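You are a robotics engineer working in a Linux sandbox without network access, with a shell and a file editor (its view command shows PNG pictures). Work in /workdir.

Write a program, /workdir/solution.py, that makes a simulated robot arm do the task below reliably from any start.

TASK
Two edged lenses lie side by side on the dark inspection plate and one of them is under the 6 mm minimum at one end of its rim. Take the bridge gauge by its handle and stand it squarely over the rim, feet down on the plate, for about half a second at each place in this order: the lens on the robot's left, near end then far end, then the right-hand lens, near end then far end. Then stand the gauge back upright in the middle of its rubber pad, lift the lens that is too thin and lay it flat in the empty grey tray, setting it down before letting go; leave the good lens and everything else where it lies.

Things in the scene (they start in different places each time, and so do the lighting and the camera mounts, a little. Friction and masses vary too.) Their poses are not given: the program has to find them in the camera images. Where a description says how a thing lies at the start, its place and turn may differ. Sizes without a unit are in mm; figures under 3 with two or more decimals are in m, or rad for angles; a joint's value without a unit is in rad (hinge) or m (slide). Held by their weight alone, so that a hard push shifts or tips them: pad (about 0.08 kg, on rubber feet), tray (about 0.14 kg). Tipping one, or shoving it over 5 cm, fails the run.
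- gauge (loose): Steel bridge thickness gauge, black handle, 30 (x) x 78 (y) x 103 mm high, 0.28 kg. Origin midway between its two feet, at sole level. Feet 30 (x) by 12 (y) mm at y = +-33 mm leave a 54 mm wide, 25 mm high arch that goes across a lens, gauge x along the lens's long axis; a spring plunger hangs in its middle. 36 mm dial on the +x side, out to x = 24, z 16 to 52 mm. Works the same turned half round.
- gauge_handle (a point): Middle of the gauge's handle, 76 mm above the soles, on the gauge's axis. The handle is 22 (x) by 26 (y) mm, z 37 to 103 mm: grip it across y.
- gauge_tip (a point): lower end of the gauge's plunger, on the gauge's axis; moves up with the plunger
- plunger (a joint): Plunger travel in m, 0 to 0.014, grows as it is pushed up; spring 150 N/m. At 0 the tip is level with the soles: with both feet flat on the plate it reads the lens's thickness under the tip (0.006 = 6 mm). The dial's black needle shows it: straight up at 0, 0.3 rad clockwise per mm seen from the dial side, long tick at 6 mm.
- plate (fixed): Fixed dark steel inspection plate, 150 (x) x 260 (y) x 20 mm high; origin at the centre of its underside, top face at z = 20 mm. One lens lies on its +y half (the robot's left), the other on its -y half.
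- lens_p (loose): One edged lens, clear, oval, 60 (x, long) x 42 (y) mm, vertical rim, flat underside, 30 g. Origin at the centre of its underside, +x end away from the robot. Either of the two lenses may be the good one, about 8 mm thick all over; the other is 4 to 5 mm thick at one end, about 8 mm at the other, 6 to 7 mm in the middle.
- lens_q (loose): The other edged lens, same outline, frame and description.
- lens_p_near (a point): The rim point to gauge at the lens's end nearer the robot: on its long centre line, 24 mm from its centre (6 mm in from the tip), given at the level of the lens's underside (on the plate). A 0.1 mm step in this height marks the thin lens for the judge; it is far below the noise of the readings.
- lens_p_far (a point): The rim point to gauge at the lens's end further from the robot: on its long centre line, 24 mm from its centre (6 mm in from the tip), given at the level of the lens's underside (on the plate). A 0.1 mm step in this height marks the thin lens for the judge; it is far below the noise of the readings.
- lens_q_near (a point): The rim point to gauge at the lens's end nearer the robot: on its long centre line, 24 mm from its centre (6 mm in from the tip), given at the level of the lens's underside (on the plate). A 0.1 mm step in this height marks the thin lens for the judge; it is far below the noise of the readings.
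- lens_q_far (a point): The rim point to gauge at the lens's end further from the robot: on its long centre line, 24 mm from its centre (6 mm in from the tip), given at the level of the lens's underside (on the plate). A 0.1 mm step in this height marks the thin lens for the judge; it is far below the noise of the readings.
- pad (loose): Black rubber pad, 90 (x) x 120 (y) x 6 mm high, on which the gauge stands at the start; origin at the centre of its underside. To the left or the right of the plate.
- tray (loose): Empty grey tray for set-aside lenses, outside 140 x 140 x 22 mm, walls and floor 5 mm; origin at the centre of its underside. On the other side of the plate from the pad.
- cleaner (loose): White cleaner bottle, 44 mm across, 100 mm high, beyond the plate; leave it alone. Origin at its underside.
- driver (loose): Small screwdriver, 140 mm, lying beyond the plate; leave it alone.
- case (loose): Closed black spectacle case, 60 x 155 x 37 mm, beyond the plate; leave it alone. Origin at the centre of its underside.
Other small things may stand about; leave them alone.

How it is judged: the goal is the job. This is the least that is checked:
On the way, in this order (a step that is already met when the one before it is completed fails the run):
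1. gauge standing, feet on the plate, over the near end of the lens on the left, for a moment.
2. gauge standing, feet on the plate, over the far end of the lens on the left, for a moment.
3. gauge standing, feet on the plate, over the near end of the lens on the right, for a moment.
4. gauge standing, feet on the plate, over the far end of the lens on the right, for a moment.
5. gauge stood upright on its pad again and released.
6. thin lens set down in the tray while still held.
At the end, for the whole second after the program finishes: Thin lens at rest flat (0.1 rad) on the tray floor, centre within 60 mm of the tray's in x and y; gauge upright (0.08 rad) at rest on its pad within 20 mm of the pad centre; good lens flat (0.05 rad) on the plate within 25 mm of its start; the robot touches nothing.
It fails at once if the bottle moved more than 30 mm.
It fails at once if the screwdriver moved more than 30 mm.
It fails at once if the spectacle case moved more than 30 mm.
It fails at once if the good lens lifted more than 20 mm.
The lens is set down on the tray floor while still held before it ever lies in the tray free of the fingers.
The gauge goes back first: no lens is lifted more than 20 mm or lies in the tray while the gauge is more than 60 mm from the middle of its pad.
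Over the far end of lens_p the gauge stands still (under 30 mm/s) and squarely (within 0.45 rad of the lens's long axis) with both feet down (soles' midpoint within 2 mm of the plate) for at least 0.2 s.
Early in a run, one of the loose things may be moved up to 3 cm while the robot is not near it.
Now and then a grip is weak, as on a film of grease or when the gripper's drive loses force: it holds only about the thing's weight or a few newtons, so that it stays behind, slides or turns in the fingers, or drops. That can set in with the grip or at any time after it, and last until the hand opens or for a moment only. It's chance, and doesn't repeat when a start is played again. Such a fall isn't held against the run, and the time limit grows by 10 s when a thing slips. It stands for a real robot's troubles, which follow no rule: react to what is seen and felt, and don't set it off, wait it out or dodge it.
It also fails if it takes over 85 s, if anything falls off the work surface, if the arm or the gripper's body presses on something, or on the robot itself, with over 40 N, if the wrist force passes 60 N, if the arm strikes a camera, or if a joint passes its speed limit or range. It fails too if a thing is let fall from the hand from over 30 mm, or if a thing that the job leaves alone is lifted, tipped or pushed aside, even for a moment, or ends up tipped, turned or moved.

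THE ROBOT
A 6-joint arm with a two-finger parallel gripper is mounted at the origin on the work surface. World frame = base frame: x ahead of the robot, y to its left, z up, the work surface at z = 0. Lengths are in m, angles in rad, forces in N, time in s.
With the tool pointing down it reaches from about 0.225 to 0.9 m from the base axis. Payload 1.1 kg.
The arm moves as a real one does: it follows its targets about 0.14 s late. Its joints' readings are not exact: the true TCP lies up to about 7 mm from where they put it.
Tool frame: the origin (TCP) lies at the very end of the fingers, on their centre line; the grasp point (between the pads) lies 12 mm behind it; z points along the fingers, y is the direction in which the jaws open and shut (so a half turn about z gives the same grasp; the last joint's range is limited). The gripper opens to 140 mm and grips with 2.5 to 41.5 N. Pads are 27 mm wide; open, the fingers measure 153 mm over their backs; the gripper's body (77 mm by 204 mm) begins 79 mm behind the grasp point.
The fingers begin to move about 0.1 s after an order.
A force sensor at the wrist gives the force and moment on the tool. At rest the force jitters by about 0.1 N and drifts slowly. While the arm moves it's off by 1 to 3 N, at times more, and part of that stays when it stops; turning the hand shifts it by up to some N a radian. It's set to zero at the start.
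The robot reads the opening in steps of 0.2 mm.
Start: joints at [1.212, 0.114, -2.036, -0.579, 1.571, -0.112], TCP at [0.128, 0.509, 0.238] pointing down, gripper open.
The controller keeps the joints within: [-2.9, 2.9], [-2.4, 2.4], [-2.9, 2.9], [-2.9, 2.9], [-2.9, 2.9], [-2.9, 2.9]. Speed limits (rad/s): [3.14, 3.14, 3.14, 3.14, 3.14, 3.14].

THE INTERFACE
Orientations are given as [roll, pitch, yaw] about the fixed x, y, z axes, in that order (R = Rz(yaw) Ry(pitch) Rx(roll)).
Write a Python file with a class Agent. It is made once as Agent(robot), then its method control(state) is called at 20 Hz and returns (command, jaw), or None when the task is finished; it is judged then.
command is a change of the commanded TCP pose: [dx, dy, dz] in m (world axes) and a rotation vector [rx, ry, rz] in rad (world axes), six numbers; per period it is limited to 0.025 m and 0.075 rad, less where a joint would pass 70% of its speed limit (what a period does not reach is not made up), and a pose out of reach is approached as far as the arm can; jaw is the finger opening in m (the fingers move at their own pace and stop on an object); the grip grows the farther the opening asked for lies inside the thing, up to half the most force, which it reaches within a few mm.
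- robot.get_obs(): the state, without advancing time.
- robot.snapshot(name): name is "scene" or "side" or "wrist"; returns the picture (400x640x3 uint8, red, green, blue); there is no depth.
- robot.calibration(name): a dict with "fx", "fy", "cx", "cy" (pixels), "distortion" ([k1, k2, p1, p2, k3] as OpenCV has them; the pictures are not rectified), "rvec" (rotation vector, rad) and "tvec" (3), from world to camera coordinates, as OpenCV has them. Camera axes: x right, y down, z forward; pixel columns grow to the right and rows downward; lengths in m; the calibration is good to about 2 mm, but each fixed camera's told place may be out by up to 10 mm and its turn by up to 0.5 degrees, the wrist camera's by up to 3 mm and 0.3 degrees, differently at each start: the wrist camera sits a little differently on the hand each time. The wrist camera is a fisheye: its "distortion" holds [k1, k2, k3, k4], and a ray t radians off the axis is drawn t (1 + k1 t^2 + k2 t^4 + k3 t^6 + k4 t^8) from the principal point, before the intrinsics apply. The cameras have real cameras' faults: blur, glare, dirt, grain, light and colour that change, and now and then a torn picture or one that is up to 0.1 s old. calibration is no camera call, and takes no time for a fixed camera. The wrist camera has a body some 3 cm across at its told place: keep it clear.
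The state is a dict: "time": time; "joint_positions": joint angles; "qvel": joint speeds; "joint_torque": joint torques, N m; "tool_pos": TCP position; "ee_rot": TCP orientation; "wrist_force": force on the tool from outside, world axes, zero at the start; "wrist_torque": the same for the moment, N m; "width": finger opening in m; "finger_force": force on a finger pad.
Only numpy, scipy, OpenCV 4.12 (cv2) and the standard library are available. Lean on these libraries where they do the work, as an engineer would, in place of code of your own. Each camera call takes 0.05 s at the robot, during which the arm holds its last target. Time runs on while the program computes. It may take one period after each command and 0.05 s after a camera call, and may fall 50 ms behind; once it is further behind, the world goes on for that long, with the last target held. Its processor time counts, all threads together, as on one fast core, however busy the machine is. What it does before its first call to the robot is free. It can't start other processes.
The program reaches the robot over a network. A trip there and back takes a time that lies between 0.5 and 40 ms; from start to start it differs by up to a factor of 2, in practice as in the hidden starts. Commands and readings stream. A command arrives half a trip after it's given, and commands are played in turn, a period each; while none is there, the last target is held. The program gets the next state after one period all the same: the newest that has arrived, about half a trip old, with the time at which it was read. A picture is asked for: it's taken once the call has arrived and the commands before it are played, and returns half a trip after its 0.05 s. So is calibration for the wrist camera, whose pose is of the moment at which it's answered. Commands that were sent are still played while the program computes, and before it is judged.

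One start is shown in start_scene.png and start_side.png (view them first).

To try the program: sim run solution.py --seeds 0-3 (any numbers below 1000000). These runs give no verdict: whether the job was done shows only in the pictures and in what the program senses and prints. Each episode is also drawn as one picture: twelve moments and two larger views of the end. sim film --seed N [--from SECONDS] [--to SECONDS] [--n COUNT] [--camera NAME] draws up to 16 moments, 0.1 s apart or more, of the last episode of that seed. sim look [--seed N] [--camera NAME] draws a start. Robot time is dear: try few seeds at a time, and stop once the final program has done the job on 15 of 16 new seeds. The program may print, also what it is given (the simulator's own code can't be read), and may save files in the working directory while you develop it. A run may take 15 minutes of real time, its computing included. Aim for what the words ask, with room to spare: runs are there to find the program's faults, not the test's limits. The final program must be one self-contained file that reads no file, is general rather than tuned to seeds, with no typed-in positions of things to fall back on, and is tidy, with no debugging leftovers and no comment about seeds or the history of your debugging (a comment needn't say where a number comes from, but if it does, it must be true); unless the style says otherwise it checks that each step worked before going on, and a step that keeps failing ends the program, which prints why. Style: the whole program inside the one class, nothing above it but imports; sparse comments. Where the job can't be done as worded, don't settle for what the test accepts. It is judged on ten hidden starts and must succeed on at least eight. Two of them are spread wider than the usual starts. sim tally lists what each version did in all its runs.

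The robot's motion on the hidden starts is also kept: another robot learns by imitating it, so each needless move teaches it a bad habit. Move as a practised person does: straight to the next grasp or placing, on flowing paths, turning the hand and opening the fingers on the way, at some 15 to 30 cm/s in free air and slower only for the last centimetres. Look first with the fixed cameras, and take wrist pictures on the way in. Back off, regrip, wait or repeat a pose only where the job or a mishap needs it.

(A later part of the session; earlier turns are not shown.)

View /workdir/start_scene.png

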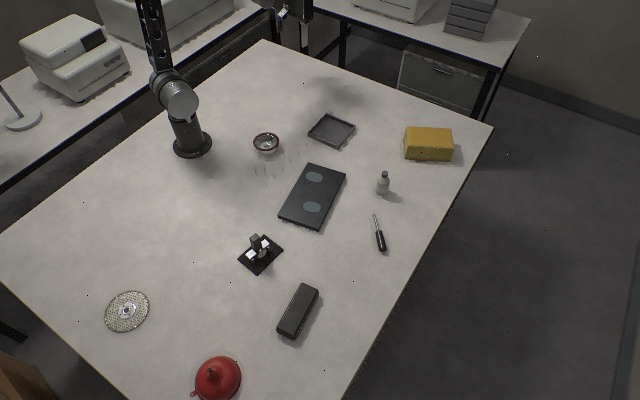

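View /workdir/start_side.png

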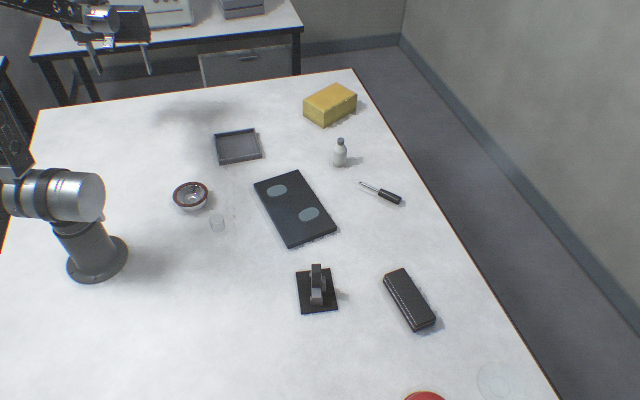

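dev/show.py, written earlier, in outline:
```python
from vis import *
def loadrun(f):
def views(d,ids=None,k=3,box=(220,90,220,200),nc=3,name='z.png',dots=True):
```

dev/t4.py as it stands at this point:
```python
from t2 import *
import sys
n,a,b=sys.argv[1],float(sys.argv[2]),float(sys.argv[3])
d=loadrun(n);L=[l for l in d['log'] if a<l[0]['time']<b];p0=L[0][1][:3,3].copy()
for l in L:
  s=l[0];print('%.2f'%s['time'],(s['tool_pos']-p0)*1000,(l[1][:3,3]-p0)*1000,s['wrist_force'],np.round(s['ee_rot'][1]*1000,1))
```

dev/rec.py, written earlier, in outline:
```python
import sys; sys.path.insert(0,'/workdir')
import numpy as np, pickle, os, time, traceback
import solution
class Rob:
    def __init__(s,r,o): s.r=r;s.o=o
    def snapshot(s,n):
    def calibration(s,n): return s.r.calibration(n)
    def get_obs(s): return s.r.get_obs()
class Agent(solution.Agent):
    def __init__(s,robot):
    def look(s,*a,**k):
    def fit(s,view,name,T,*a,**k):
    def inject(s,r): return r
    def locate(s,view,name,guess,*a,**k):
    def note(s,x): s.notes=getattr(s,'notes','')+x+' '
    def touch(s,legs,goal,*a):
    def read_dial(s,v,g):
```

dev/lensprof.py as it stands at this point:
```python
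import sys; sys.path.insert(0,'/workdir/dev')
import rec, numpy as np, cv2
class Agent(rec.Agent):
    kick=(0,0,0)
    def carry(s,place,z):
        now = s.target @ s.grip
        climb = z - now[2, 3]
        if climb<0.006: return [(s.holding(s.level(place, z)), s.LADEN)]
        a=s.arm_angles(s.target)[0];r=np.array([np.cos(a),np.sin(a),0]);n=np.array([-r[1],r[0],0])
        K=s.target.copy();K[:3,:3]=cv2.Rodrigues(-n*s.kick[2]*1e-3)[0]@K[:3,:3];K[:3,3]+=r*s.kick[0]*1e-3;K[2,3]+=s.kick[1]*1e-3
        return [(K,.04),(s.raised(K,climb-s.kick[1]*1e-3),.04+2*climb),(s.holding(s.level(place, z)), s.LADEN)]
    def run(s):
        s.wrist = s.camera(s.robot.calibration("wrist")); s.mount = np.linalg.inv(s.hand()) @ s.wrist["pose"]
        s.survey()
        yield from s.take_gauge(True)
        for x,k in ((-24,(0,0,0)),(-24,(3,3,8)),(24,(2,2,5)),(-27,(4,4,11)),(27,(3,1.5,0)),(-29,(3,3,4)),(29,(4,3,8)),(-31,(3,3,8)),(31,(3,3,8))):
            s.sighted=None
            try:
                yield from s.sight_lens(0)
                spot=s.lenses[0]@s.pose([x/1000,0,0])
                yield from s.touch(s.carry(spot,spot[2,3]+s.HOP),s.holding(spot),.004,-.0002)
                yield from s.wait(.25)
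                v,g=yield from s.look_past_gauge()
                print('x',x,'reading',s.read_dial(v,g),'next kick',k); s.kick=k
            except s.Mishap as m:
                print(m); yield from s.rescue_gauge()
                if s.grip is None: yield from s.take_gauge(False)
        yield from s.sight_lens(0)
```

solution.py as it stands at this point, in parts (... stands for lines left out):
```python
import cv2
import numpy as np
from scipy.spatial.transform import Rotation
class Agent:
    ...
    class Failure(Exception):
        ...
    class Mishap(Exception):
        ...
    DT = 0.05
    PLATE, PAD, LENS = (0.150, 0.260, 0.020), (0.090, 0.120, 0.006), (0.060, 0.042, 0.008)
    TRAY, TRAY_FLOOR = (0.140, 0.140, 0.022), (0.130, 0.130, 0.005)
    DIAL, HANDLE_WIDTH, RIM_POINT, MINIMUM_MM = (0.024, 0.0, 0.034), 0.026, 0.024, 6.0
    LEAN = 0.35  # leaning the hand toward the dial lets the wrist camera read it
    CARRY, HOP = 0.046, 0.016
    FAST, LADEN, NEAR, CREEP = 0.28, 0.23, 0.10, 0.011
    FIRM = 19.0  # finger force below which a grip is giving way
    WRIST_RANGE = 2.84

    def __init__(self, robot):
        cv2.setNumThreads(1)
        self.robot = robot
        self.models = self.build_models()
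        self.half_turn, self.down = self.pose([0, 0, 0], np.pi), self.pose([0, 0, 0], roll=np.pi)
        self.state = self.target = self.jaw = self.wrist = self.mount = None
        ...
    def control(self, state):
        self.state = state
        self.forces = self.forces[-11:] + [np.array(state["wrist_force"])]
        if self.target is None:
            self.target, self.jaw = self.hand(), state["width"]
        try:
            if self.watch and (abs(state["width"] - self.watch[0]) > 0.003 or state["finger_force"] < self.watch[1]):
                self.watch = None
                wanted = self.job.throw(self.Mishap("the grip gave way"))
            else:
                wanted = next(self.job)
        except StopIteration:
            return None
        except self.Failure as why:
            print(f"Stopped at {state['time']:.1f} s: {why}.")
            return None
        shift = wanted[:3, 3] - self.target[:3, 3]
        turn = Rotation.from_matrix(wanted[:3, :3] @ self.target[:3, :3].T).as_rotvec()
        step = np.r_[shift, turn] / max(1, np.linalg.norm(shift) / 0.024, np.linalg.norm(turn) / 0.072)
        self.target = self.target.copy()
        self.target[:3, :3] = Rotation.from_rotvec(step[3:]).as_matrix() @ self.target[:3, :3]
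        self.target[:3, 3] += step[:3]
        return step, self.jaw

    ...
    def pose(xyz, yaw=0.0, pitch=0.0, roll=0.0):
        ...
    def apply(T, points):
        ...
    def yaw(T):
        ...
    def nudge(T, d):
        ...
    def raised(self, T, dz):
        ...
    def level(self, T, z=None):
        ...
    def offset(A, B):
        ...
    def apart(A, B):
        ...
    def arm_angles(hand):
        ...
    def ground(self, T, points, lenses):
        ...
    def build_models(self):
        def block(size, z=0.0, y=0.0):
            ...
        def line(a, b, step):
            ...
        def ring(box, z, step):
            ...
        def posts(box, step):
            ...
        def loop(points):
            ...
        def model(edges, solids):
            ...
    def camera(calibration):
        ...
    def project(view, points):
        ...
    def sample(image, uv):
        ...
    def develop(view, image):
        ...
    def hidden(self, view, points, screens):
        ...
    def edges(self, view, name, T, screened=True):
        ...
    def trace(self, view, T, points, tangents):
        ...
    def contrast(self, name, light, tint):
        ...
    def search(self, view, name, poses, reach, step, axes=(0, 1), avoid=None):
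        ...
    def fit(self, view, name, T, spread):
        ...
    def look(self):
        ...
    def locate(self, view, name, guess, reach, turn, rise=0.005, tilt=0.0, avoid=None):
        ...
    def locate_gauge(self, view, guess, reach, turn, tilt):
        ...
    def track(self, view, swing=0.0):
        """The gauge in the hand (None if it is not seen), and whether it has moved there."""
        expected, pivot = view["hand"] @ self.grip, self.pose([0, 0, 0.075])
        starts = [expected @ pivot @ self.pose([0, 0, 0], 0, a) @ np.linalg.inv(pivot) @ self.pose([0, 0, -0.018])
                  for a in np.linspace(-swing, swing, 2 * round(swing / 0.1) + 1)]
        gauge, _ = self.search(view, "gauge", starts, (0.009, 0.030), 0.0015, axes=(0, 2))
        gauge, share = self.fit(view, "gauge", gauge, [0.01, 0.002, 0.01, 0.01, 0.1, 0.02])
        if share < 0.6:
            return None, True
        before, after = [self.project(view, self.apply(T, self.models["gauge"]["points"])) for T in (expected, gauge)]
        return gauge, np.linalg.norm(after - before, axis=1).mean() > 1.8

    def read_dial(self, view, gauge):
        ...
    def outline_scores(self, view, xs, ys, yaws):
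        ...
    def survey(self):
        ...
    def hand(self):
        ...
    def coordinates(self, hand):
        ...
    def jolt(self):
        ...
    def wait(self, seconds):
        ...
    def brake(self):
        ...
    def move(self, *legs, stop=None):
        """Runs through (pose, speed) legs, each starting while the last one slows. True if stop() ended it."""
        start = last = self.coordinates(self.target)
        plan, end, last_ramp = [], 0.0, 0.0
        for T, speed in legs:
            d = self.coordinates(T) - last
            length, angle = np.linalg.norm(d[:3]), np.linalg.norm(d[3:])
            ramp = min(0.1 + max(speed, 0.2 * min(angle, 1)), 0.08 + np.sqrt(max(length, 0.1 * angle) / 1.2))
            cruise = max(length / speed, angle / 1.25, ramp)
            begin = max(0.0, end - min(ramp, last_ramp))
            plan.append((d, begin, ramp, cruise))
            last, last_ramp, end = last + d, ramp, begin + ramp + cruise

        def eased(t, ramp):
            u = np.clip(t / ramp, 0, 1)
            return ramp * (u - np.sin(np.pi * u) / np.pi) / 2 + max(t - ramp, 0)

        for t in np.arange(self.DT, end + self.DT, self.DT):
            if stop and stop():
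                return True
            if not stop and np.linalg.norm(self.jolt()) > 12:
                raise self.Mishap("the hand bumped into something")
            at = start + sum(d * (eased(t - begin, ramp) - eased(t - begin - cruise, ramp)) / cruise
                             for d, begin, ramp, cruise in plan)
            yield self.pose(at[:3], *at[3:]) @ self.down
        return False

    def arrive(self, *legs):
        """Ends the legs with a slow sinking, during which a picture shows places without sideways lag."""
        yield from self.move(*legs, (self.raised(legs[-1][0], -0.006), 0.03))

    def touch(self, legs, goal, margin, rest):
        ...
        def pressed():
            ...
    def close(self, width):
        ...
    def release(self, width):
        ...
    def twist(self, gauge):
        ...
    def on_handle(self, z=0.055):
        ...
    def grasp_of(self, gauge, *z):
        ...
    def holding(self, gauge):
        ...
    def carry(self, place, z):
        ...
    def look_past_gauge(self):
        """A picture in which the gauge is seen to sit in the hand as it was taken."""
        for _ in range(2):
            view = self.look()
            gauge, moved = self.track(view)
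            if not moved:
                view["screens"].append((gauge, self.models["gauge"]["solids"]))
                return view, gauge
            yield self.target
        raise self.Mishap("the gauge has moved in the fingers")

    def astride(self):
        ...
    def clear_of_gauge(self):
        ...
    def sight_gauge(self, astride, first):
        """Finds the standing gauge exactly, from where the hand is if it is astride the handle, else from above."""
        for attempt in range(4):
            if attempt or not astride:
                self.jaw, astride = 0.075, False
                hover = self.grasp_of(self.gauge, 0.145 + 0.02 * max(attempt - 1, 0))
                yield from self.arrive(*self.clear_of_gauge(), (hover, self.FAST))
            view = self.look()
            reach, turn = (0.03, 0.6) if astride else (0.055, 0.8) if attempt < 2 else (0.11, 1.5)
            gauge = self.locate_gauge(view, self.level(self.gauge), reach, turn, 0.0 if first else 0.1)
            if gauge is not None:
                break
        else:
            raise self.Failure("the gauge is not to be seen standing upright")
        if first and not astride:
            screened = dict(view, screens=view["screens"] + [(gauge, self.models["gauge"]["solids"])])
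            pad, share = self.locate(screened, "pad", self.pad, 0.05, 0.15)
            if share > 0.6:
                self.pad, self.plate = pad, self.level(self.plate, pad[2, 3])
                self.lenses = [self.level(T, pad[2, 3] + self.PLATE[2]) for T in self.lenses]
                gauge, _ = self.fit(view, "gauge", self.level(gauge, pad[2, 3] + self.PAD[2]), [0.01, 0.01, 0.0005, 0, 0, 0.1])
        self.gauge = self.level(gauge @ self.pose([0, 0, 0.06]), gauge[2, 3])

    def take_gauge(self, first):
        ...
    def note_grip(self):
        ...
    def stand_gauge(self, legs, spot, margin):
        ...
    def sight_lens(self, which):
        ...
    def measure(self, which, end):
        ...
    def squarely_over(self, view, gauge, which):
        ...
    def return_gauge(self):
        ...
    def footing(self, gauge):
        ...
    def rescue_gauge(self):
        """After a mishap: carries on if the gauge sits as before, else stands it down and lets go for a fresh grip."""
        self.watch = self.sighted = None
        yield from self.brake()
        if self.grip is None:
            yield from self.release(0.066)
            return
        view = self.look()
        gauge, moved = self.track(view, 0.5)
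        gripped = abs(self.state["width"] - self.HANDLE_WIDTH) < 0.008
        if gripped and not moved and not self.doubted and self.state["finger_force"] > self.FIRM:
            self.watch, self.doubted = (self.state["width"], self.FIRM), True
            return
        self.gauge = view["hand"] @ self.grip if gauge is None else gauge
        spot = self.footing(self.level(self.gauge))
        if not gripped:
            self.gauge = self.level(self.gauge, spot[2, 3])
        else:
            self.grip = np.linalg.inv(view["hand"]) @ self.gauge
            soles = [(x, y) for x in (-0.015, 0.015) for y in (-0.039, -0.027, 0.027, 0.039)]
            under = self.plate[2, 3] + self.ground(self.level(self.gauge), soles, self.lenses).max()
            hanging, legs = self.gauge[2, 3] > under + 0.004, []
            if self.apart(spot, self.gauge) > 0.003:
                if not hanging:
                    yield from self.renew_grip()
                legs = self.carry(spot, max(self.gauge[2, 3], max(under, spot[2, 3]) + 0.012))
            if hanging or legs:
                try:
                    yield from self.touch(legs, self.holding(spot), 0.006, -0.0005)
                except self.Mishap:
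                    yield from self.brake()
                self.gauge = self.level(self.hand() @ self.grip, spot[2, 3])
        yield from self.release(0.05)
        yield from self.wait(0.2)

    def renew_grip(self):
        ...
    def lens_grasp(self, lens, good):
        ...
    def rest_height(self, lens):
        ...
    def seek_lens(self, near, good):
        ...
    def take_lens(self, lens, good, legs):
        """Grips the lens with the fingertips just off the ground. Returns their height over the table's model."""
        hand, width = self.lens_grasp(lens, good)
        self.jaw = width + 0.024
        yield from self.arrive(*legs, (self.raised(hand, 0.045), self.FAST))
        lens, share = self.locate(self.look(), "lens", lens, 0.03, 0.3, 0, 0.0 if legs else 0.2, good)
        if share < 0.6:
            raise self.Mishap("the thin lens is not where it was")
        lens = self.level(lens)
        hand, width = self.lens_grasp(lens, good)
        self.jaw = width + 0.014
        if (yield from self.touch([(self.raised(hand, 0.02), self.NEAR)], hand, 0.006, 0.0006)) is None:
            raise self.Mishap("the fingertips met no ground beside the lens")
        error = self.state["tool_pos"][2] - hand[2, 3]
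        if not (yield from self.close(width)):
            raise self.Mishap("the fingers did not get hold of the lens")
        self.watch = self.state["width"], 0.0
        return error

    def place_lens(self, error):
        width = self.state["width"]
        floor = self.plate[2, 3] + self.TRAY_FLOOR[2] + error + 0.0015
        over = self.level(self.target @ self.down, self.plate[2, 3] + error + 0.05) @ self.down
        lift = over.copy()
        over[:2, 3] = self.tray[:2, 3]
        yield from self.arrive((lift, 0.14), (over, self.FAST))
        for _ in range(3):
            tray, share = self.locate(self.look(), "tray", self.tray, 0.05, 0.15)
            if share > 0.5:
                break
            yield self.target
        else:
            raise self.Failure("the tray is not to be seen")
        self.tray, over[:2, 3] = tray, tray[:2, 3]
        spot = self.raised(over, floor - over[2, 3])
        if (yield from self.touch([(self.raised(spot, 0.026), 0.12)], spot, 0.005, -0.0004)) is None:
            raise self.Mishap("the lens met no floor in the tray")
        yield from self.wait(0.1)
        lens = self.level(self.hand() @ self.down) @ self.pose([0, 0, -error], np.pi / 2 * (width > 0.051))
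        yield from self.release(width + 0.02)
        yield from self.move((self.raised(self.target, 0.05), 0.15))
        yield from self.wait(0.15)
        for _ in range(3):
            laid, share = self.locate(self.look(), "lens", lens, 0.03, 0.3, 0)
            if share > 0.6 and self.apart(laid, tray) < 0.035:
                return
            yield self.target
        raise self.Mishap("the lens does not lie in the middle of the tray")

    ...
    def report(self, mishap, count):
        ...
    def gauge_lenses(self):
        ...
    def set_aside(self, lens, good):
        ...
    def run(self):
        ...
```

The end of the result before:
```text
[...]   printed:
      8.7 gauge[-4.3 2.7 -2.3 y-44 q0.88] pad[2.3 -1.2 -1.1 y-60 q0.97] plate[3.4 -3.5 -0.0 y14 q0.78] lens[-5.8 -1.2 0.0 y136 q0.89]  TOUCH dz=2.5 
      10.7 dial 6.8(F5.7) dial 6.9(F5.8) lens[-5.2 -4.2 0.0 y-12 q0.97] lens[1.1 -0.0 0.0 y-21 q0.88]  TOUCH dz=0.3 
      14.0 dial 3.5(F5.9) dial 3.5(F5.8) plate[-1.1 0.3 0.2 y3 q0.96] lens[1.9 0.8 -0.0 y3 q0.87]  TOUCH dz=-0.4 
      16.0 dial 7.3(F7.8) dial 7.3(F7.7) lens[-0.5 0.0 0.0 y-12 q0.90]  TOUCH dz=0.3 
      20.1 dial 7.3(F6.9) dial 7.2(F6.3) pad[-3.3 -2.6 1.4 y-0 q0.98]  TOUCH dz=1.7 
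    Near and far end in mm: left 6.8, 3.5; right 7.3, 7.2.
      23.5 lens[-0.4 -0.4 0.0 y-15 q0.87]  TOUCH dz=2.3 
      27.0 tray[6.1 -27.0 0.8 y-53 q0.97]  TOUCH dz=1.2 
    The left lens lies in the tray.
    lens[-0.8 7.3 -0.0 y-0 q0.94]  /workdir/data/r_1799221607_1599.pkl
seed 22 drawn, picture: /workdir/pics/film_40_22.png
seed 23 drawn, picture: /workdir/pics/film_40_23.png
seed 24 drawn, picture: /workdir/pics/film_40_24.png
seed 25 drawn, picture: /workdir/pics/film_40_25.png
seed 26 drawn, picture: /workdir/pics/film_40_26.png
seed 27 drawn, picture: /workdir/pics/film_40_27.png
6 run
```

```bash
cd /workdir/dev; python3 -c "
from show import *
np.set_printoptions(suppress=True,linewidth=200,precision=1)
ims=[]
for n in ('30145','30144','30146','1599'):
  d=loadrun(n);N=len(d['views'])
  for i in (N-3,N-2,N-1):
    v=dict(d['views'][i]);ims.append(draw(v,[(f[1],f[3]) for f in d['fits'] if f[0]==i],(230,110,220,170),3))
save('z.png',grid(ims,3))
d=loadrun('1543');views(d,range(1,7),name='z2.png',k=5,box=(275,165,120,130))
print([(round(l[0]['time'],2),round(l[0]['width']*1000,1),round(l[0]['finger_force'],1)) for l in d['log'] if 5.5<l[0]['time']<9])
for f in d['fits']:
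  if f[1]=='gauge' and f[0]<6: print(f[0],fmt(np.linalg.inv(d['views'][f[0]]['hand']@np.linalg.inv(A.on_handle()))@f[3]),f[4])
"; python3 t4.py 30145 27.0 28.4
```

View /workdir/pics/z.png

View /workdir/pics/z2.png

```text
[(5.54, 50.1, 0.0), (5.59, 50.1, 0.0), (5.64, 47.5, 0.0), (5.69, 39.6, 0.0), (5.74, 29.9, 0.0), (5.79, 25.9, 20.7), (5.84, 25.9, 20.7), (5.96, 25.9, 20.8), (6.01, 25.9, 20.7), (6.06, 25.9, 20.7), (6.11, 25.9, 20.8), (6.16, 25.9, 20.7), (6.21, 25.9, 20.7), (6.26, 25.9, 20.7), (6.31, 25.9, 20.7), (6.36, 25.9, 20.7), (6.41, 25.9, 20.7), (6.46, 25.9, 20.7), (6.51, 25.9, 20.7), (6.56, 25.9, 20.7), (6.61, 25.9, 20.7), (6.66, 25.9, 20.7), (6.71, 25.9, 20.7), (6.76, 25.9, 20.7), (6.81, 25.9, 20.7), (6.86, 25.9, 20.7), (6.91, 25.9, 20.7), (6.96, 25.9, 20.7), (7.01, 25.9, 20.7), (7.06, 25.9, 20.7), (7.11, 25.9, 20.7), (7.16, 25.9, 20.7), (7.21, 25.9, 20.7), (7.26, 25.9, 20.7), (7.31, 25.9, 20.7), (7.36, 25.9, 20.7), (7.41, 25.9, 20.7), (7.46, 25.9, 20.7), (7.51, 25.9, 20.7), (7.56, 25.9, 20.7), (7.61, 25.9, 20.7), (7.66, 25.9, 20.7), (7.71, 25.9, 20.7), (7.76, 25.9, 20.7), (7.81, 25.9, 20.7), (7.86, 25.9, 20.7), (7.91, 25.9, 20.7), (7.96, 25.9, 20.7), (8.01, 25.9, 20.7), (8.06, 25.9, 20.7), (8.11, 25.9, 20.7), (8.16, 25.9, 20.7), (8.21, 25.9, 20.7), (8.26, 25.9, 20.7), (8.31, 25.9, 20.7), (8.36, 25.9, 20.7), (8.41, 25.9, 20.7), (8.46, 25.9, 20.7), (8.51, 25.9, 20.7), (8.56, 25.9, 20.7), (8.61, 25.9, 20.7), (8.72, 25.9, 20.7), (8.84, 25.9, 20.7), (8.89, 25.9, 20.7), (8.94, 25.9, 20.7), (8.99, 25.9, 20.7)]
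0 [-42.   -8.  -85.4  -0.1   0.2   2.6] 0.9114583333333334
0 [-41.4  -7.9 -84.4  -0.1   0.2   2.7] 0.9114583333333334
1 [-0.5  0.6  0.9  0.1  0.3 -1.2] 0.6829268292682927
2 [ 0.6  0.4 -1.6 -0.   0.1 -0.1] 0.8860759493670886
3 [ 0.6  0.3 -1.5 -0.1  0.2 -0.2] 0.91875
4 [ 0.6  0.4 -1.5 -0.1  0.1 -0.1] 0.9240506329113924
5 [ 0.9  0.2 -1.2 -0.1 -0.7  0.5] 0.9017341040462428
27.05 [-0.1  0.1  2.3] [0. 0. 0.] [-0.3  0.  -0.4] 0.1
27.10 [-0.   0.2  1.9] [ 0.   0.  -0.5] [-0.1  0.1 -0.4] -0.3
27.15 [-0.   0.2  1.4] [ 0.   0.  -1.1] [ 0.1  0.3 -0.2] -0.4
27.20 [-0.   0.2  0.8] [ 0.   0.  -1.7] [-0.3  0.1 -0.3] -0.3
27.25 [-0.1  0.2  0.2] [ 0.   0.  -2.2] [-0.2  0.3 -0.1] -0.2
27.30 [-0.1  0.1 -0.4] [ 0.   0.  -2.8] [ 0.2  0.3 -0.3] -0.1
27.35 [-0.1  0.1 -1.1] [ 0.   0.  -3.3] [-0.1 -0.  -0.2] 0.0
27.40 [ 0.2  0.3 -1.2] [ 0.   0.  -1.6] [-1.4 -0.9  5.2] -1.2
27.45 [ 0.6  0.5 -1.3] [ 0.   0.  -1.6] [-1.9 -0.7  6.6] -2.6
27.50 [ 0.8  0.6 -1.3] [ 0.   0.  -1.6] [-1.4 -0.8  6.5] -3.3
27.55 [ 0.8  0.6 -1.3] [ 0.   0.  -1.6] [-1.4 -0.7  5.7] -3.3
27.60 [ 0.8  0.6 -1.3] [ 0.   0.  -1.6] [-1.4 -0.6  6. ] -3.3
27.65 [ 0.8  0.6 -1.3] [ 0.   0.  -1.6] [-1.7 -0.9  5.7] -3.3
27.70 [ 1.   0.5 -1.2] [ 0.   0.  -1.6] [ 0.3 -2.   5.4] -3.6
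27.75 [ 1.   0.5 -1.2] [ 0.   0.  -1.4] [ 0.3 -1.9  4.6] -3.7
27.80 [ 1.   0.5 -1.2] [0.  0.  0.2] [ 0.2 -1.6  5.6] -3.7
27.85 [ 0.9  0.5 -1.2] [0.  0.  3.9] [ 0.2 -1.2  5.2] -3.3
27.90 [ 0.8  0.4 -1.2] [0.  0.  9.9] [ 0.7 -0.4  2.8] -2.6
27.95 [ 0.1  0.2 -1. ] [ 0.   0.  17.1] [ 0.4  0.3 -0.4] 0.2
28.00 [-0.8 -0.2  0.1] [ 0.   0.  24.6] [-0.4 -0.5 -1.3] 3.4
28.05 [-1.2 -0.3  3.5] [ 0.   0.  32.1] [-0.8  0.7 -0.7] 4.7
28.10 [-1.2 -0.4  9.1] [ 0.  0. 39.] [-0.6  1.   0.4] 4.6
28.15 [-1.2 -0.3 16.1] [ 0.   0.  44.3] [-0.1 -1.5  0.8] 3.9
28.20 [-1.1 -0.3 23.8] [ 0.   0.  47.3] [-1.1 -1.2  0.2] 2.9
28.25 [-0.8 -0.2 31.4] [ 0.   0.  48.3] [-0.7  1.1  1.6] 1.4
28.30 [-0.4  0.  38.3] [ 0.   0.  48.4] [-1.1  0.1  0.5] -0.3
28.35 [ 0.1  0.2 43.7] [ 0.   0.  48.4] [-1.1  0.   0.8] -2.0
```

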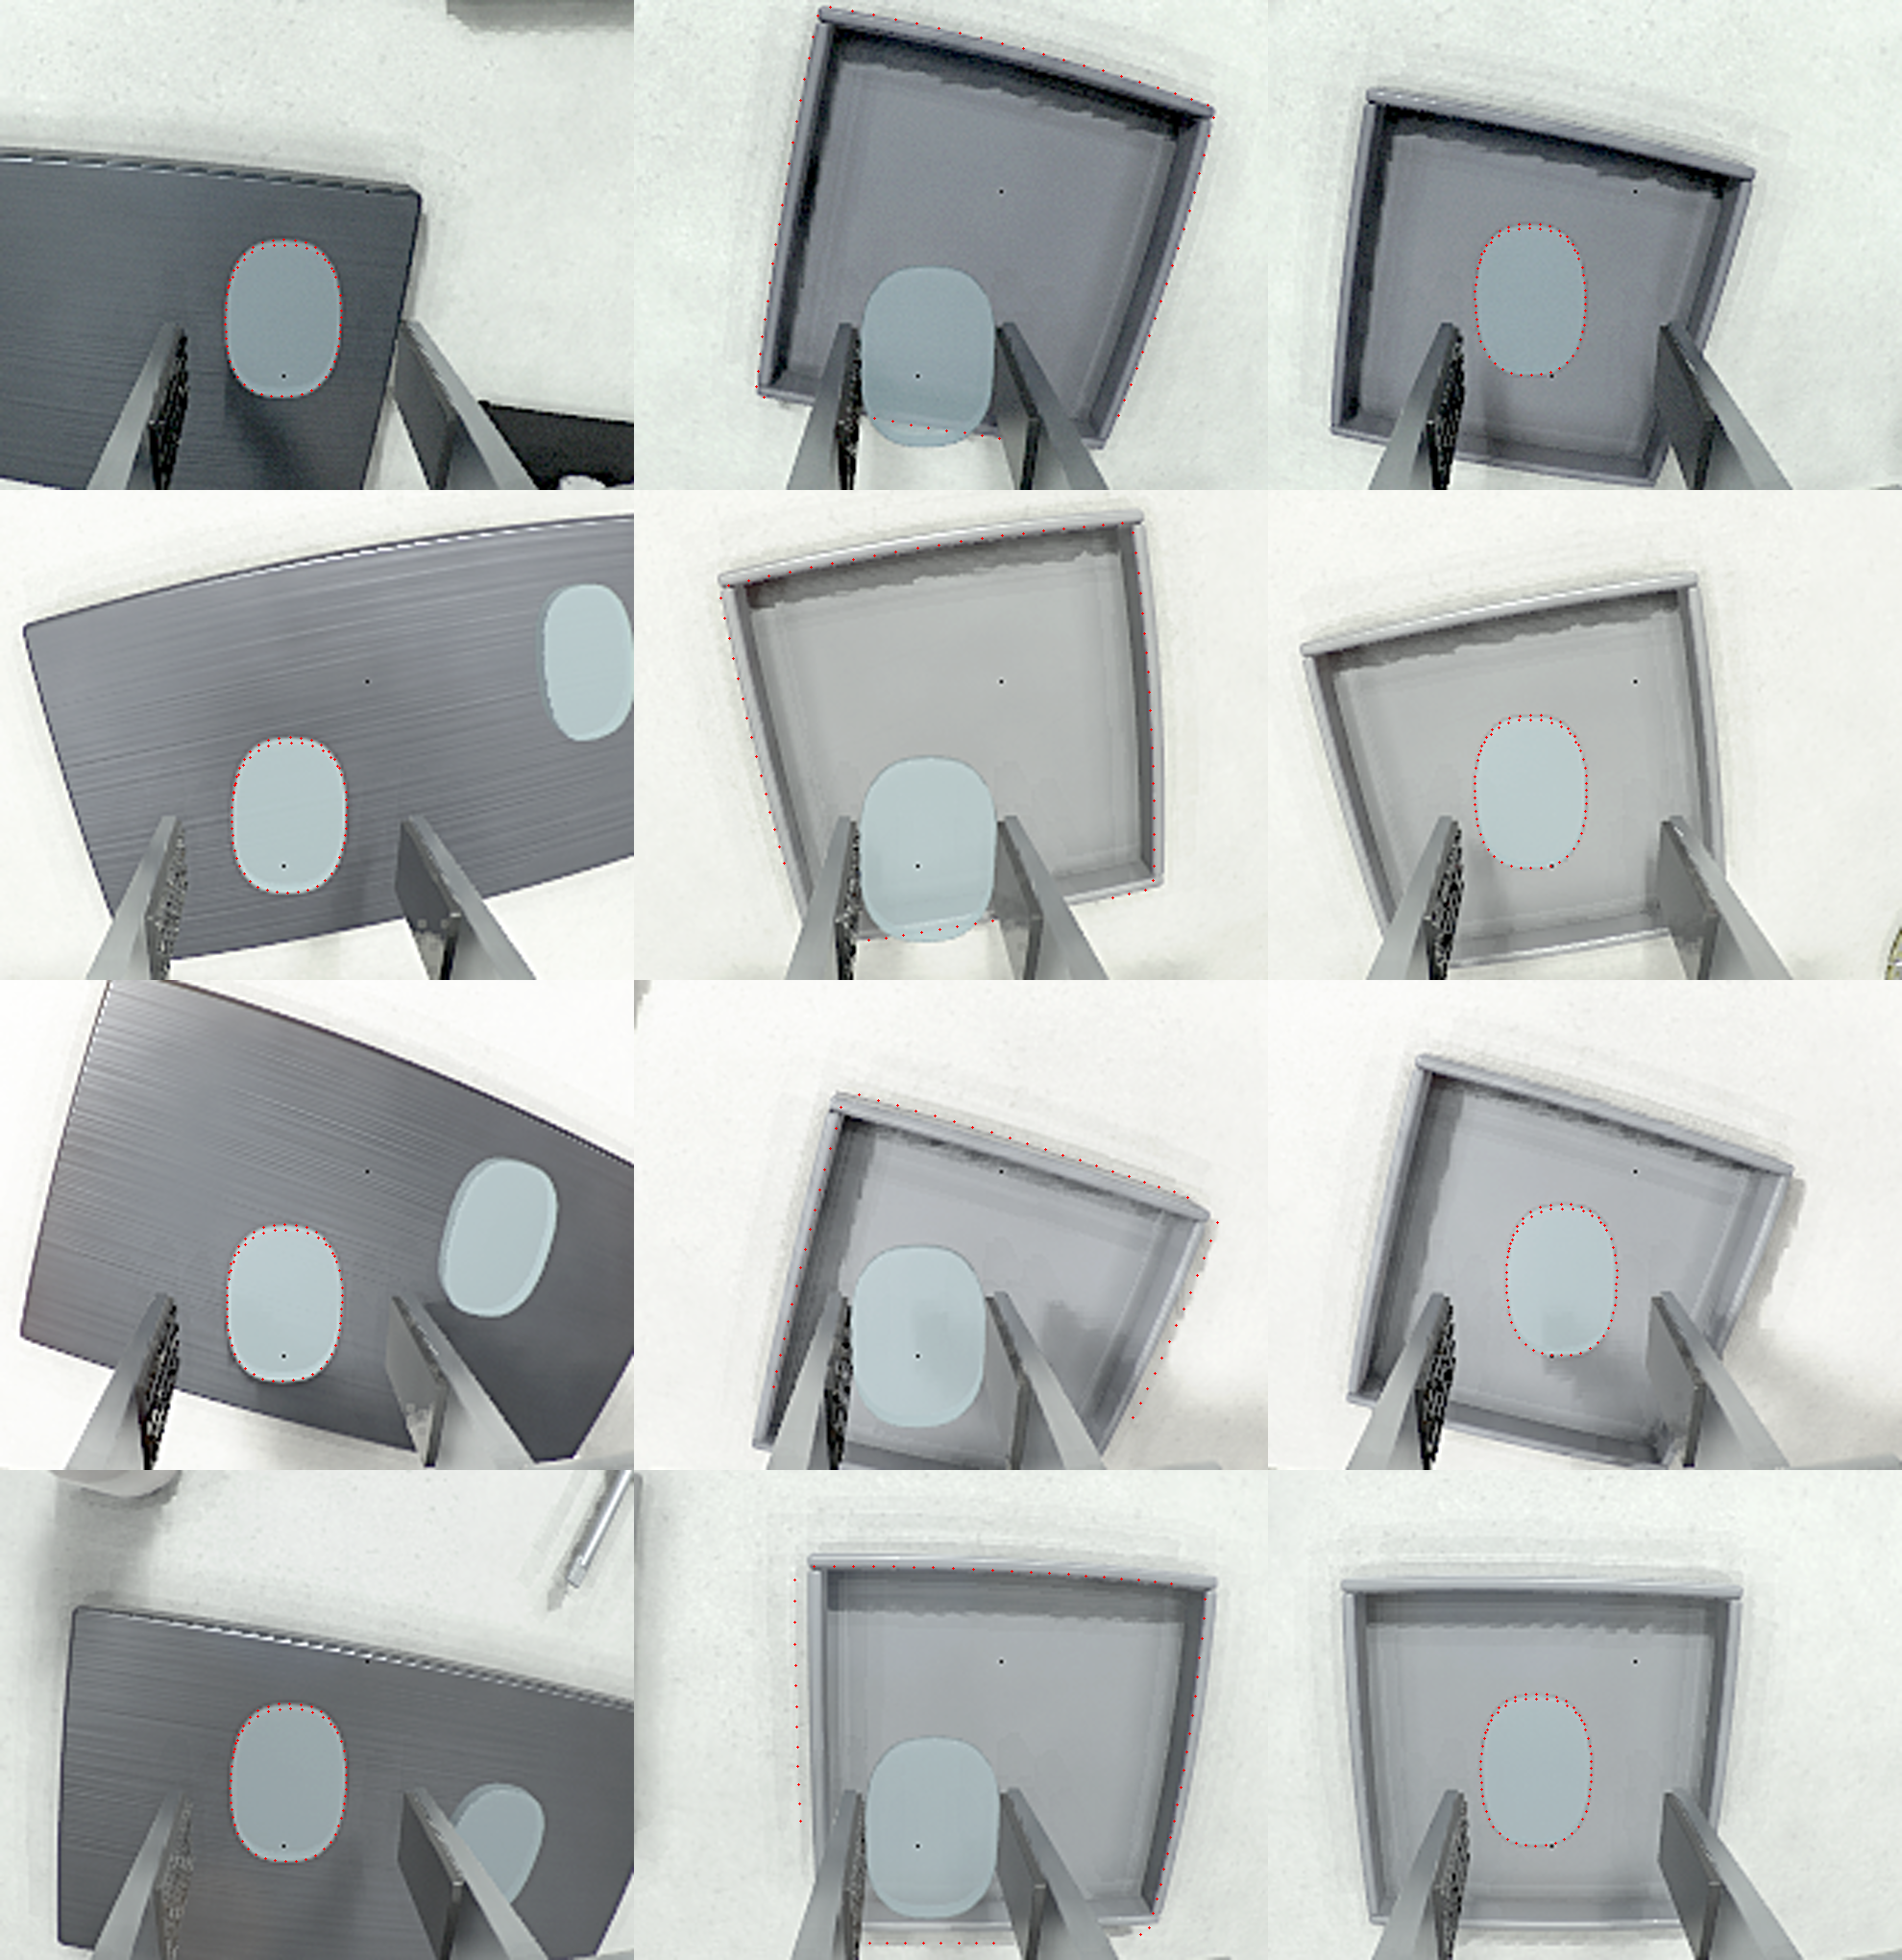

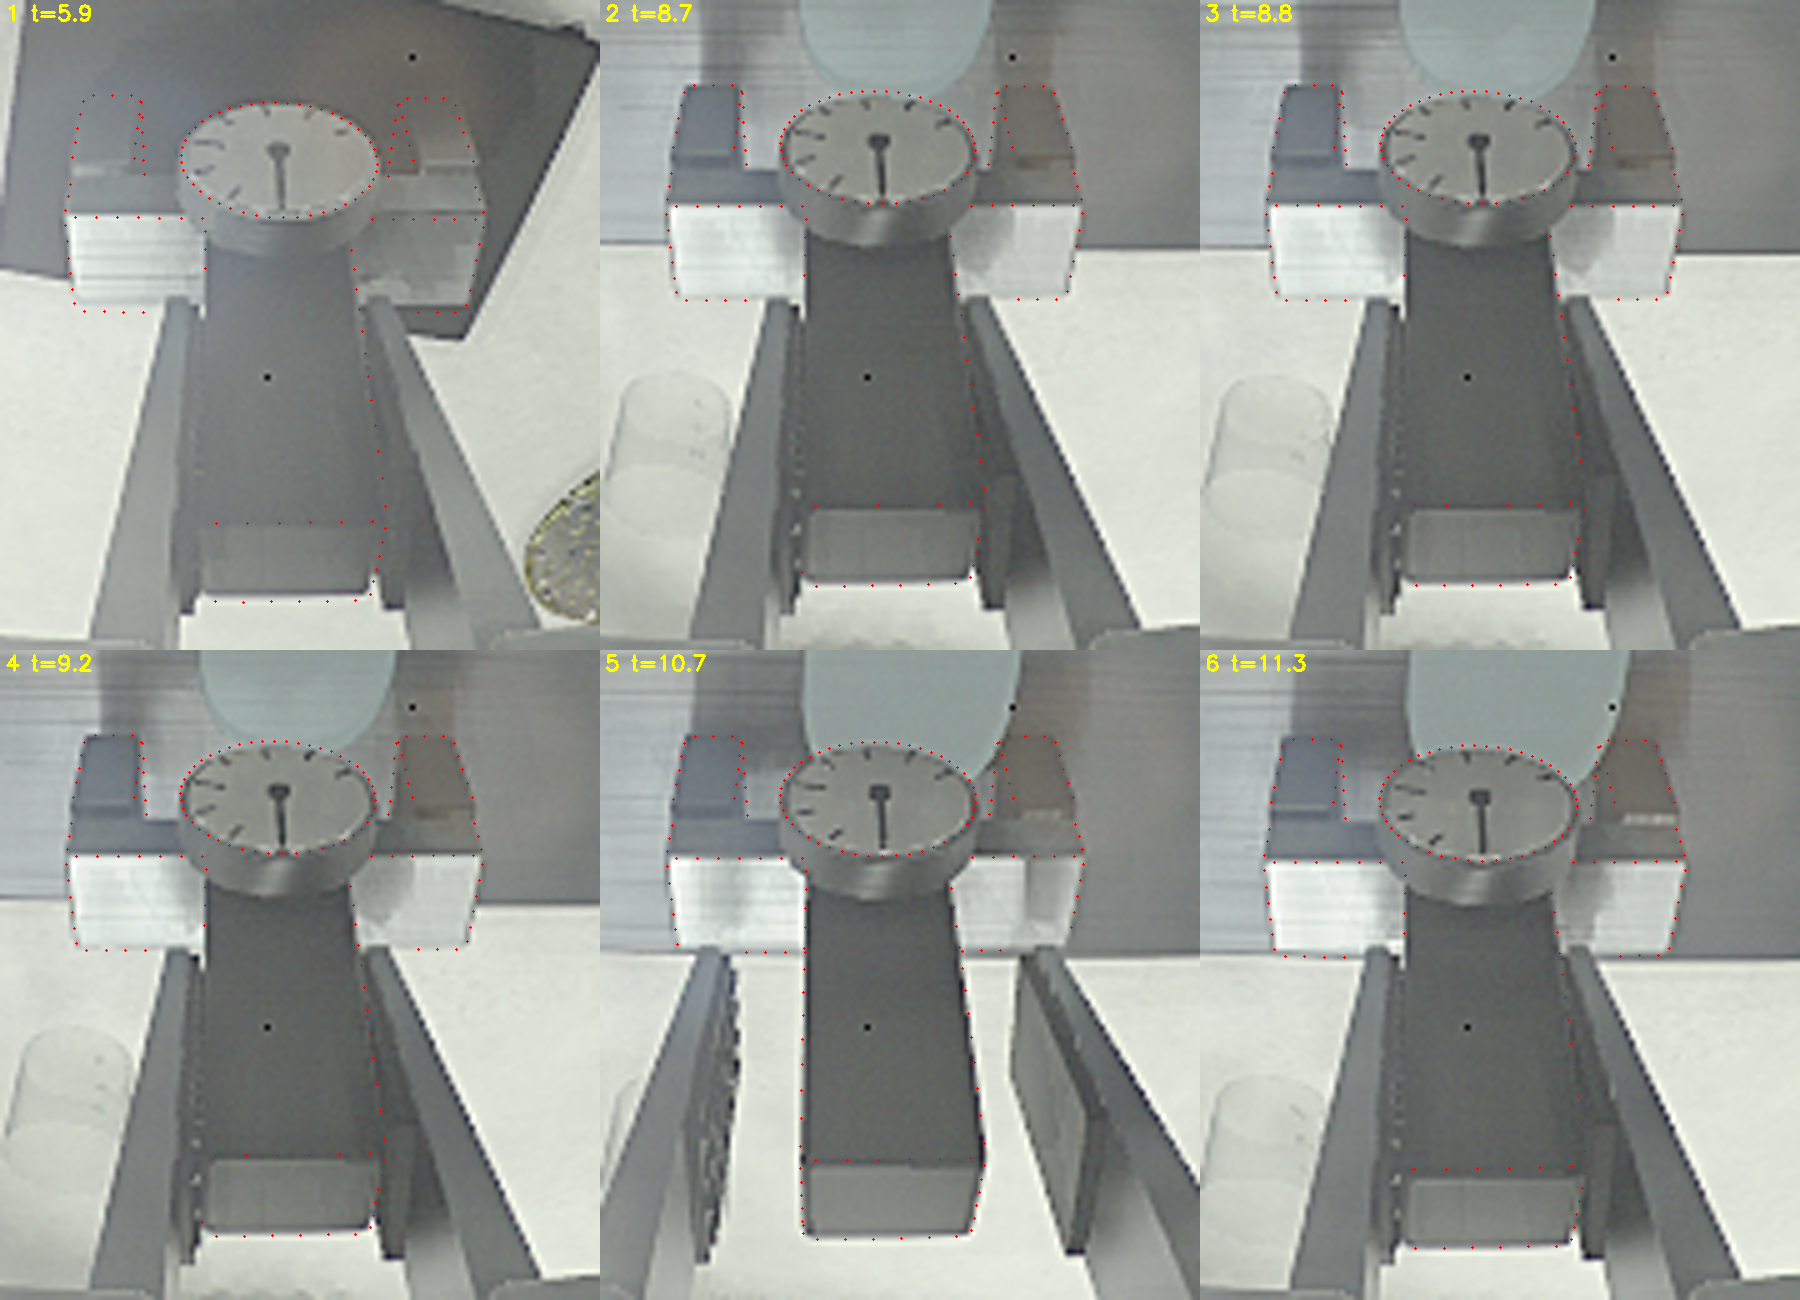

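```bash
cd /workdir; python3 - <<'E'
s=open('solution.py').read()
def rep(a,b):
    global s
    assert s.count(a)==1,(s.count(a),a)
    s=s.replace(a,b)
rep('''        step = np.r_[shift, turn] / max(1, np.linalg.norm(shift) / 0.024, np.linalg.norm(turn) / 0.072)
''','''        length, angle = np.linalg.norm(shift), np.linalg.norm(turn)
        spin = angle + length / np.linalg.norm(self.target[:2, 3])
        step = np.r_[shift, turn] / max(1, length / 0.02, angle / 0.072, spin / 0.105)
''')
rep('''        for t in np.arange(self.DT, end + self.DT, self.DT):
            if stop and stop():
                return True
            if not stop and np.linalg.norm(self.jolt()) > 12:
                raise self.Mishap("the hand bumped into something")
            at = start + sum(d * (eased(t - begin, ramp) - eased(t - begin - cruise, ramp)) / cruise
                             for d, begin, ramp, cruise in plan)
            yield self.pose(at[:3], *at[3:]) @ self.down
        return False
''','''        t, glanced, lead = 0.0, 0.0, 0.0
        while t < end:
            if stop and stop():
                return True
            if not stop and np.linalg.norm(self.jolt()) > 12:
                raise self.Mishap("the hand bumped into something")
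            # A slide is not always felt, so the carried gauge is glanced at; the steps around a glance make up its time.
            glance = not stop and self.watch and self.grip is not None and glanced + 0.6 < t < end - 0.7
            t += self.DT + lead + 0.03 * bool(glance)
            at = start + sum(d * (eased(t - begin, ramp) - eased(t - begin - cruise, ramp)) / cruise
                             for d, begin, ramp, cruise in plan)
            yield self.pose(at[:3], *at[3:]) @ self.down
            lead = 0.0
            if glance:
                glanced, lead = t, 0.03
                if all(self.track(self.look())[1] > 3 for _ in range(2)):
                    raise self.Mishap("the gauge is sliding in the fingers")
        return False
''')
rep('''        """The gauge in the hand (None if it is not seen), and whether it has moved there."""''','''        """The gauge in the hand (None if it is not seen), and how many pixels it has moved there."""''')
rep('''        if share < 0.6:
            return None, True''','''        if share < 0.55:
            return None, np.inf''')
rep("axis=1).mean() > 1.8","axis=1).mean()")
rep('''            if not moved:
                view["screens"]''','''            if moved < self.STILL:
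                view["screens"]''')
rep("if gripped and not moved and not self.doubted","if gripped and moved < self.STILL and not self.doubted")
rep('''    WRIST_RANGE = 2.84
''','''    STILL = 1.8  # pixels by which a gauge that has not slipped may seem to move
    WRIST_RANGE = 2.84
''')
rep('''        lens, share = self.locate(self.look(), "lens", lens, 0.03, 0.3, 0, 0.0 if legs else 0.2, good)
        if share < 0.6:
            raise self.Mishap("the thin lens is not where it was")
''','''        view = self.look()
        tray, share = self.locate(view, "tray", self.level(self.tray, self.plate[2, 3]), 0.045, 0.1, 0)
        self.tray = tray if share > 0.75 else self.tray
        lens, share = self.locate(view, "lens", lens, 0.03, 0.3, 0, 0.0 if legs else 0.2, good)
        if share < 0.6:
            raise self.Mishap("the thin lens is not where it was")
''')
rep('self.tray, 0.05, 0.15)','self.tray, 0.055, 0.15)')
rep("spot, 0.005, -0.0004)","spot, 0.005, 0.0)")
rep("self.release(width + 0.02)","self.release(width + 0.016)")
open('solution.py','w').write(s)
E
cat > dev/inj.py <<'E'
import sys; sys.path.insert(0,'/workdir/dev')
import rec, numpy as np
class Agent(rec.Agent):
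    # (trigger, delay, jaw offset from width, duration, silent)
    plan=[]
    def __init__(s,r):
        super().__init__(r); s.marks={}; s.todo=list(s.plan); s.act=None
    def mark(s,k): s.marks.setdefault(k,s.state['time'])
    def note_grip(s):
        r=super().note_grip(); s.mark('grip'); return r
    def measure(s,w,e):
        s.mark('m%d%d'%(w,e>0)); return (yield from super().measure(w,e))
    def return_gauge(s):
        s.mark('ret'); yield from super().return_gauge()
    def place_lens(s,e):
        s.mark('lens2' if 'lens' in s.marks else 'lens'); yield from super().place_lens(e)
    def control(s,st):
        s.true=dict(st)
        if s.act and s.act[2]: st=dict(st,finger_force=20.7)
        return super().control(st)
    def inject(s,r):
        t=s.state['time']
        if not s.act and s.todo and s.todo[0][0] in s.marks and t>=s.marks[s.todo[0][0]]+s.todo[0][1]:
            p=s.todo.pop(0); s.act=(s.state['width']+p[2],t+p[3],p[4]); print('INJECT',round(t,2),p,s.state['tool_pos'])
        if s.act:
            if r[1]>s.true['width']+.002 or t>s.act[1]+.3: s.act=None
            elif t<s.act[1]: return r[0],s.act[0]
        return r
E
mk(){ printf "import sys; sys.path.insert(0,'/workdir/dev')\nimport inj\nclass Agent(inj.Agent):\n    plan=$2\n" > dev/$1.py; }
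mk fa "[('grip',1.2,0.0001,99,False),('ret',0.9,0.002,0.08,True),('lens',0.0,0.002,0.3,False),('lens2',1.3,0.004,0.2,False)]"
sim run dev/fa.py --seeds 22,25
```

```text
seed 22: ran (46.54 s, 1.32 s of it while the program computed)
  peaks (forces smoothed over 0.04 s; joint_speed as a share of its limit): {'wrist_N': 19.44, 'joint_speed': 0.3}
  printed:
    INJECT 6.67 ('grip', 1.2, 0.0001, 99, False) [ 0.497  -0.1573  0.1012]
    6.9 s: the grip gave way.
      9.2 gauge[3.0 -8.8 -1.0 y25 q0.95] pad[3.5 -7.2 -0.9 y-59 q1.00]  TOUCH dz=0.6 
      13.5 gauge[0.3 -0.2 0.9 y-1 q0.81] plate[9.3 -8.1 1.1 y-54 q0.94] lens[-6.9 -1.6 0.0 y80 q0.89]  TOUCH dz=1.8 
      15.5 dial 7.7(F6.2) dial 7.6(F6.0) lens[-0.4 0.3 0.0 y133 q0.83] lens[-0.2 0.1 0.0 y-8 q0.94]  TOUCH dz=0.3 
      19.0 dial 7.4(F5.6) dial 7.4(F6.0) plate[0.7 -0.9 0.1 y9 q0.92] lens[0.4 0.5 0.0 y-33 q0.88]  TOUCH dz=-0.2 
      21.1 dial 7.1(F7.0) dial 7.2(F7.0) lens[-0.4 -0.1 0.0 y-3 q0.87]  TOUCH dz=0.3 
    INJECT 22.56 ('ret', 0.9, 0.002, 0.08, True) [ 0.5682 -0.1384  0.0993]
    22.8 s: the hand bumped into something.
      29.2 dial 3.8(F5.5) dial 3.8(F5.9) gauge[-3.5 -0.1 0.5 y10 q0.90] pad[-1.1 -0.3 0.7 y-4 q0.98]  TOUCH dz=1.8 
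    Near and far end in mm: left 7.6, 7.4; right 7.1, 3.8.
      32.4 tray[29.9 -16.1 -0.0 y-54 q0.99] lens[-1.4 0.6 0.0 y13 q0.87]  TOUCH dz=1.7 
    INJECT 32.71 ('lens', 0.0, 0.002, 0.3, False) [ 0.5771 -0.1     0.0241]
    33.2 s: the grip gave way.
      36.2 lens[-7.6 -3.7 1.0 y-62 q0.68] lens[-2.5 -3.8 0.3 y-13 q1.00] tray[-0.1 0.0 -0.0 y2 q0.99] lens[0.4 0.4 -0.1 y5 q1.00]  TOUCH dz=3.8 
    INJECT 37.8 ('lens2', 1.3, 0.004, 0.2, False) [0.5556 0.1005 0.0546]
    38.0 s: the grip gave way.
      40.9 lens[3.4 10.1 0.2 y-2 q1.00] lens[12.8 13.4 -0.0 y166 q0.43] tray[-1.1 -8.6 0.0 y-2 q0.71] lens[0.5 -0.1 -0.1 y-3 q1.00]  TOUCH dz=3.8 
      44.1 tray[-1.6 -1.6 0.6 y-3 q0.97]  TOUCH dz=-1.3 
    The right lens lies in the tray.
    lens[-1.5 6.0 0.0 y15 q0.89]  /workdir/data/r_1799221759_7251.pkl
seed 25: ran (45.52 s, 1.37 s of it while the program computed)
  peaks (forces smoothed over 0.04 s; joint_speed as a share of its limit): {'wrist_N': 21.88, 'joint_speed': 0.36}
  printed:
    INJECT 5.38 ('grip', 1.2, 0.0001, 99, False) [0.5288 0.2324 0.1046]
    5.6 s: the grip gave way.
      7.7 gauge[-7.8 0.0 1.2 y96 q0.90] pad[-4.3 -5.6 1.1 y44 q1.00]  TOUCH dz=4.3 
      11.3 gauge[1.4 -1.7 0.1 y16 q0.88] plate[-0.6 -2.8 -0.6 y34 q1.00] lens[-3.3 1.9 0.0 y98 q0.88]  TOUCH dz=1.9 
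      13.4 dial 7.0(F5.7) dial 7.0(F5.2) lens[-5.9 -2.8 0.0 y-46 q0.99] lens[0.0 -0.4 0.0 y-10 q0.92]  TOUCH dz=0.2 
      16.9 dial 3.8(F5.6) dial 3.8(F5.7) plate[2.3 -0.5 1.4 y5 q0.98] lens[-1.1 1.8 -0.0 y4 q0.92]  TOUCH dz=-1.6 
      18.9 dial 7.5(F5.6) dial 7.7(F5.3) lens[-1.2 -0.0 0.0 y-22 q0.94]  TOUCH dz=0.3 
    INJECT 20.43 ('ret', 0.9, 0.002, 0.08, True) [0.5842 0.0544 0.1011]
    21.1 s: the gauge is sliding in the fingers.
      27.7 dial 7.6(F5.2) dial 7.6(F5.2) gauge[0.1 -1.8 0.1 y18 q0.84] pad[-0.1 2.9 0.9 y-3 q1.00]  TOUCH dz=1.9 
    Near and far end in mm: left 7.0, 3.8; right 7.6, 7.6.
      31.2 tray[12.7 -5.1 -0.0 y-64 q0.82] lens[-21.8 7.7 -0.0 y267 q0.88]  TOUCH dz=-0.4 
    INJECT 31.51 ('lens', 0.0, 0.002, 0.3, False) [0.5218 0.1639 0.0239]
    32.0 s: the grip gave way.
      35.1 lens[-7.7 8.0 0.1 y-67 q0.65] lens[-2.5 5.6 0.1 y14 q0.98] tray[-1.7 -6.4 -0.0 y-9 q0.45] lens[0.3 -0.1 -0.0 y-8 q1.00]  TOUCH dz=1.9 
    INJECT 36.73 ('lens2', 1.3, 0.004, 0.2, False) [ 0.5145 -0.0376  0.0537]
    36.9 s: the grip gave way.
      40.0 lens[0.5 -6.5 0.0 y34 q1.00] lens[10.4 -7.7 0.3 y-96 q0.55] tray[-4.8 -7.5 0.0 y1 q0.84] lens[0.1 -0.0 -0.0 y-9 q0.98]  TOUCH dz=1.7 
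      43.0 tray[0.7 0.1 -0.6 y1 q0.92]  TOUCH dz=-1.3 
    The left lens lies in the tray.
    lens[-1.7 9.1 0.0 y13 q0.89]  /workdir/data/r_1799221759_7252.pkl
seed 22 drawn, picture: /workdir/pics/film_42_22.png
seed 25 drawn, picture: /workdir/pics/film_42_25.png
2 run
```

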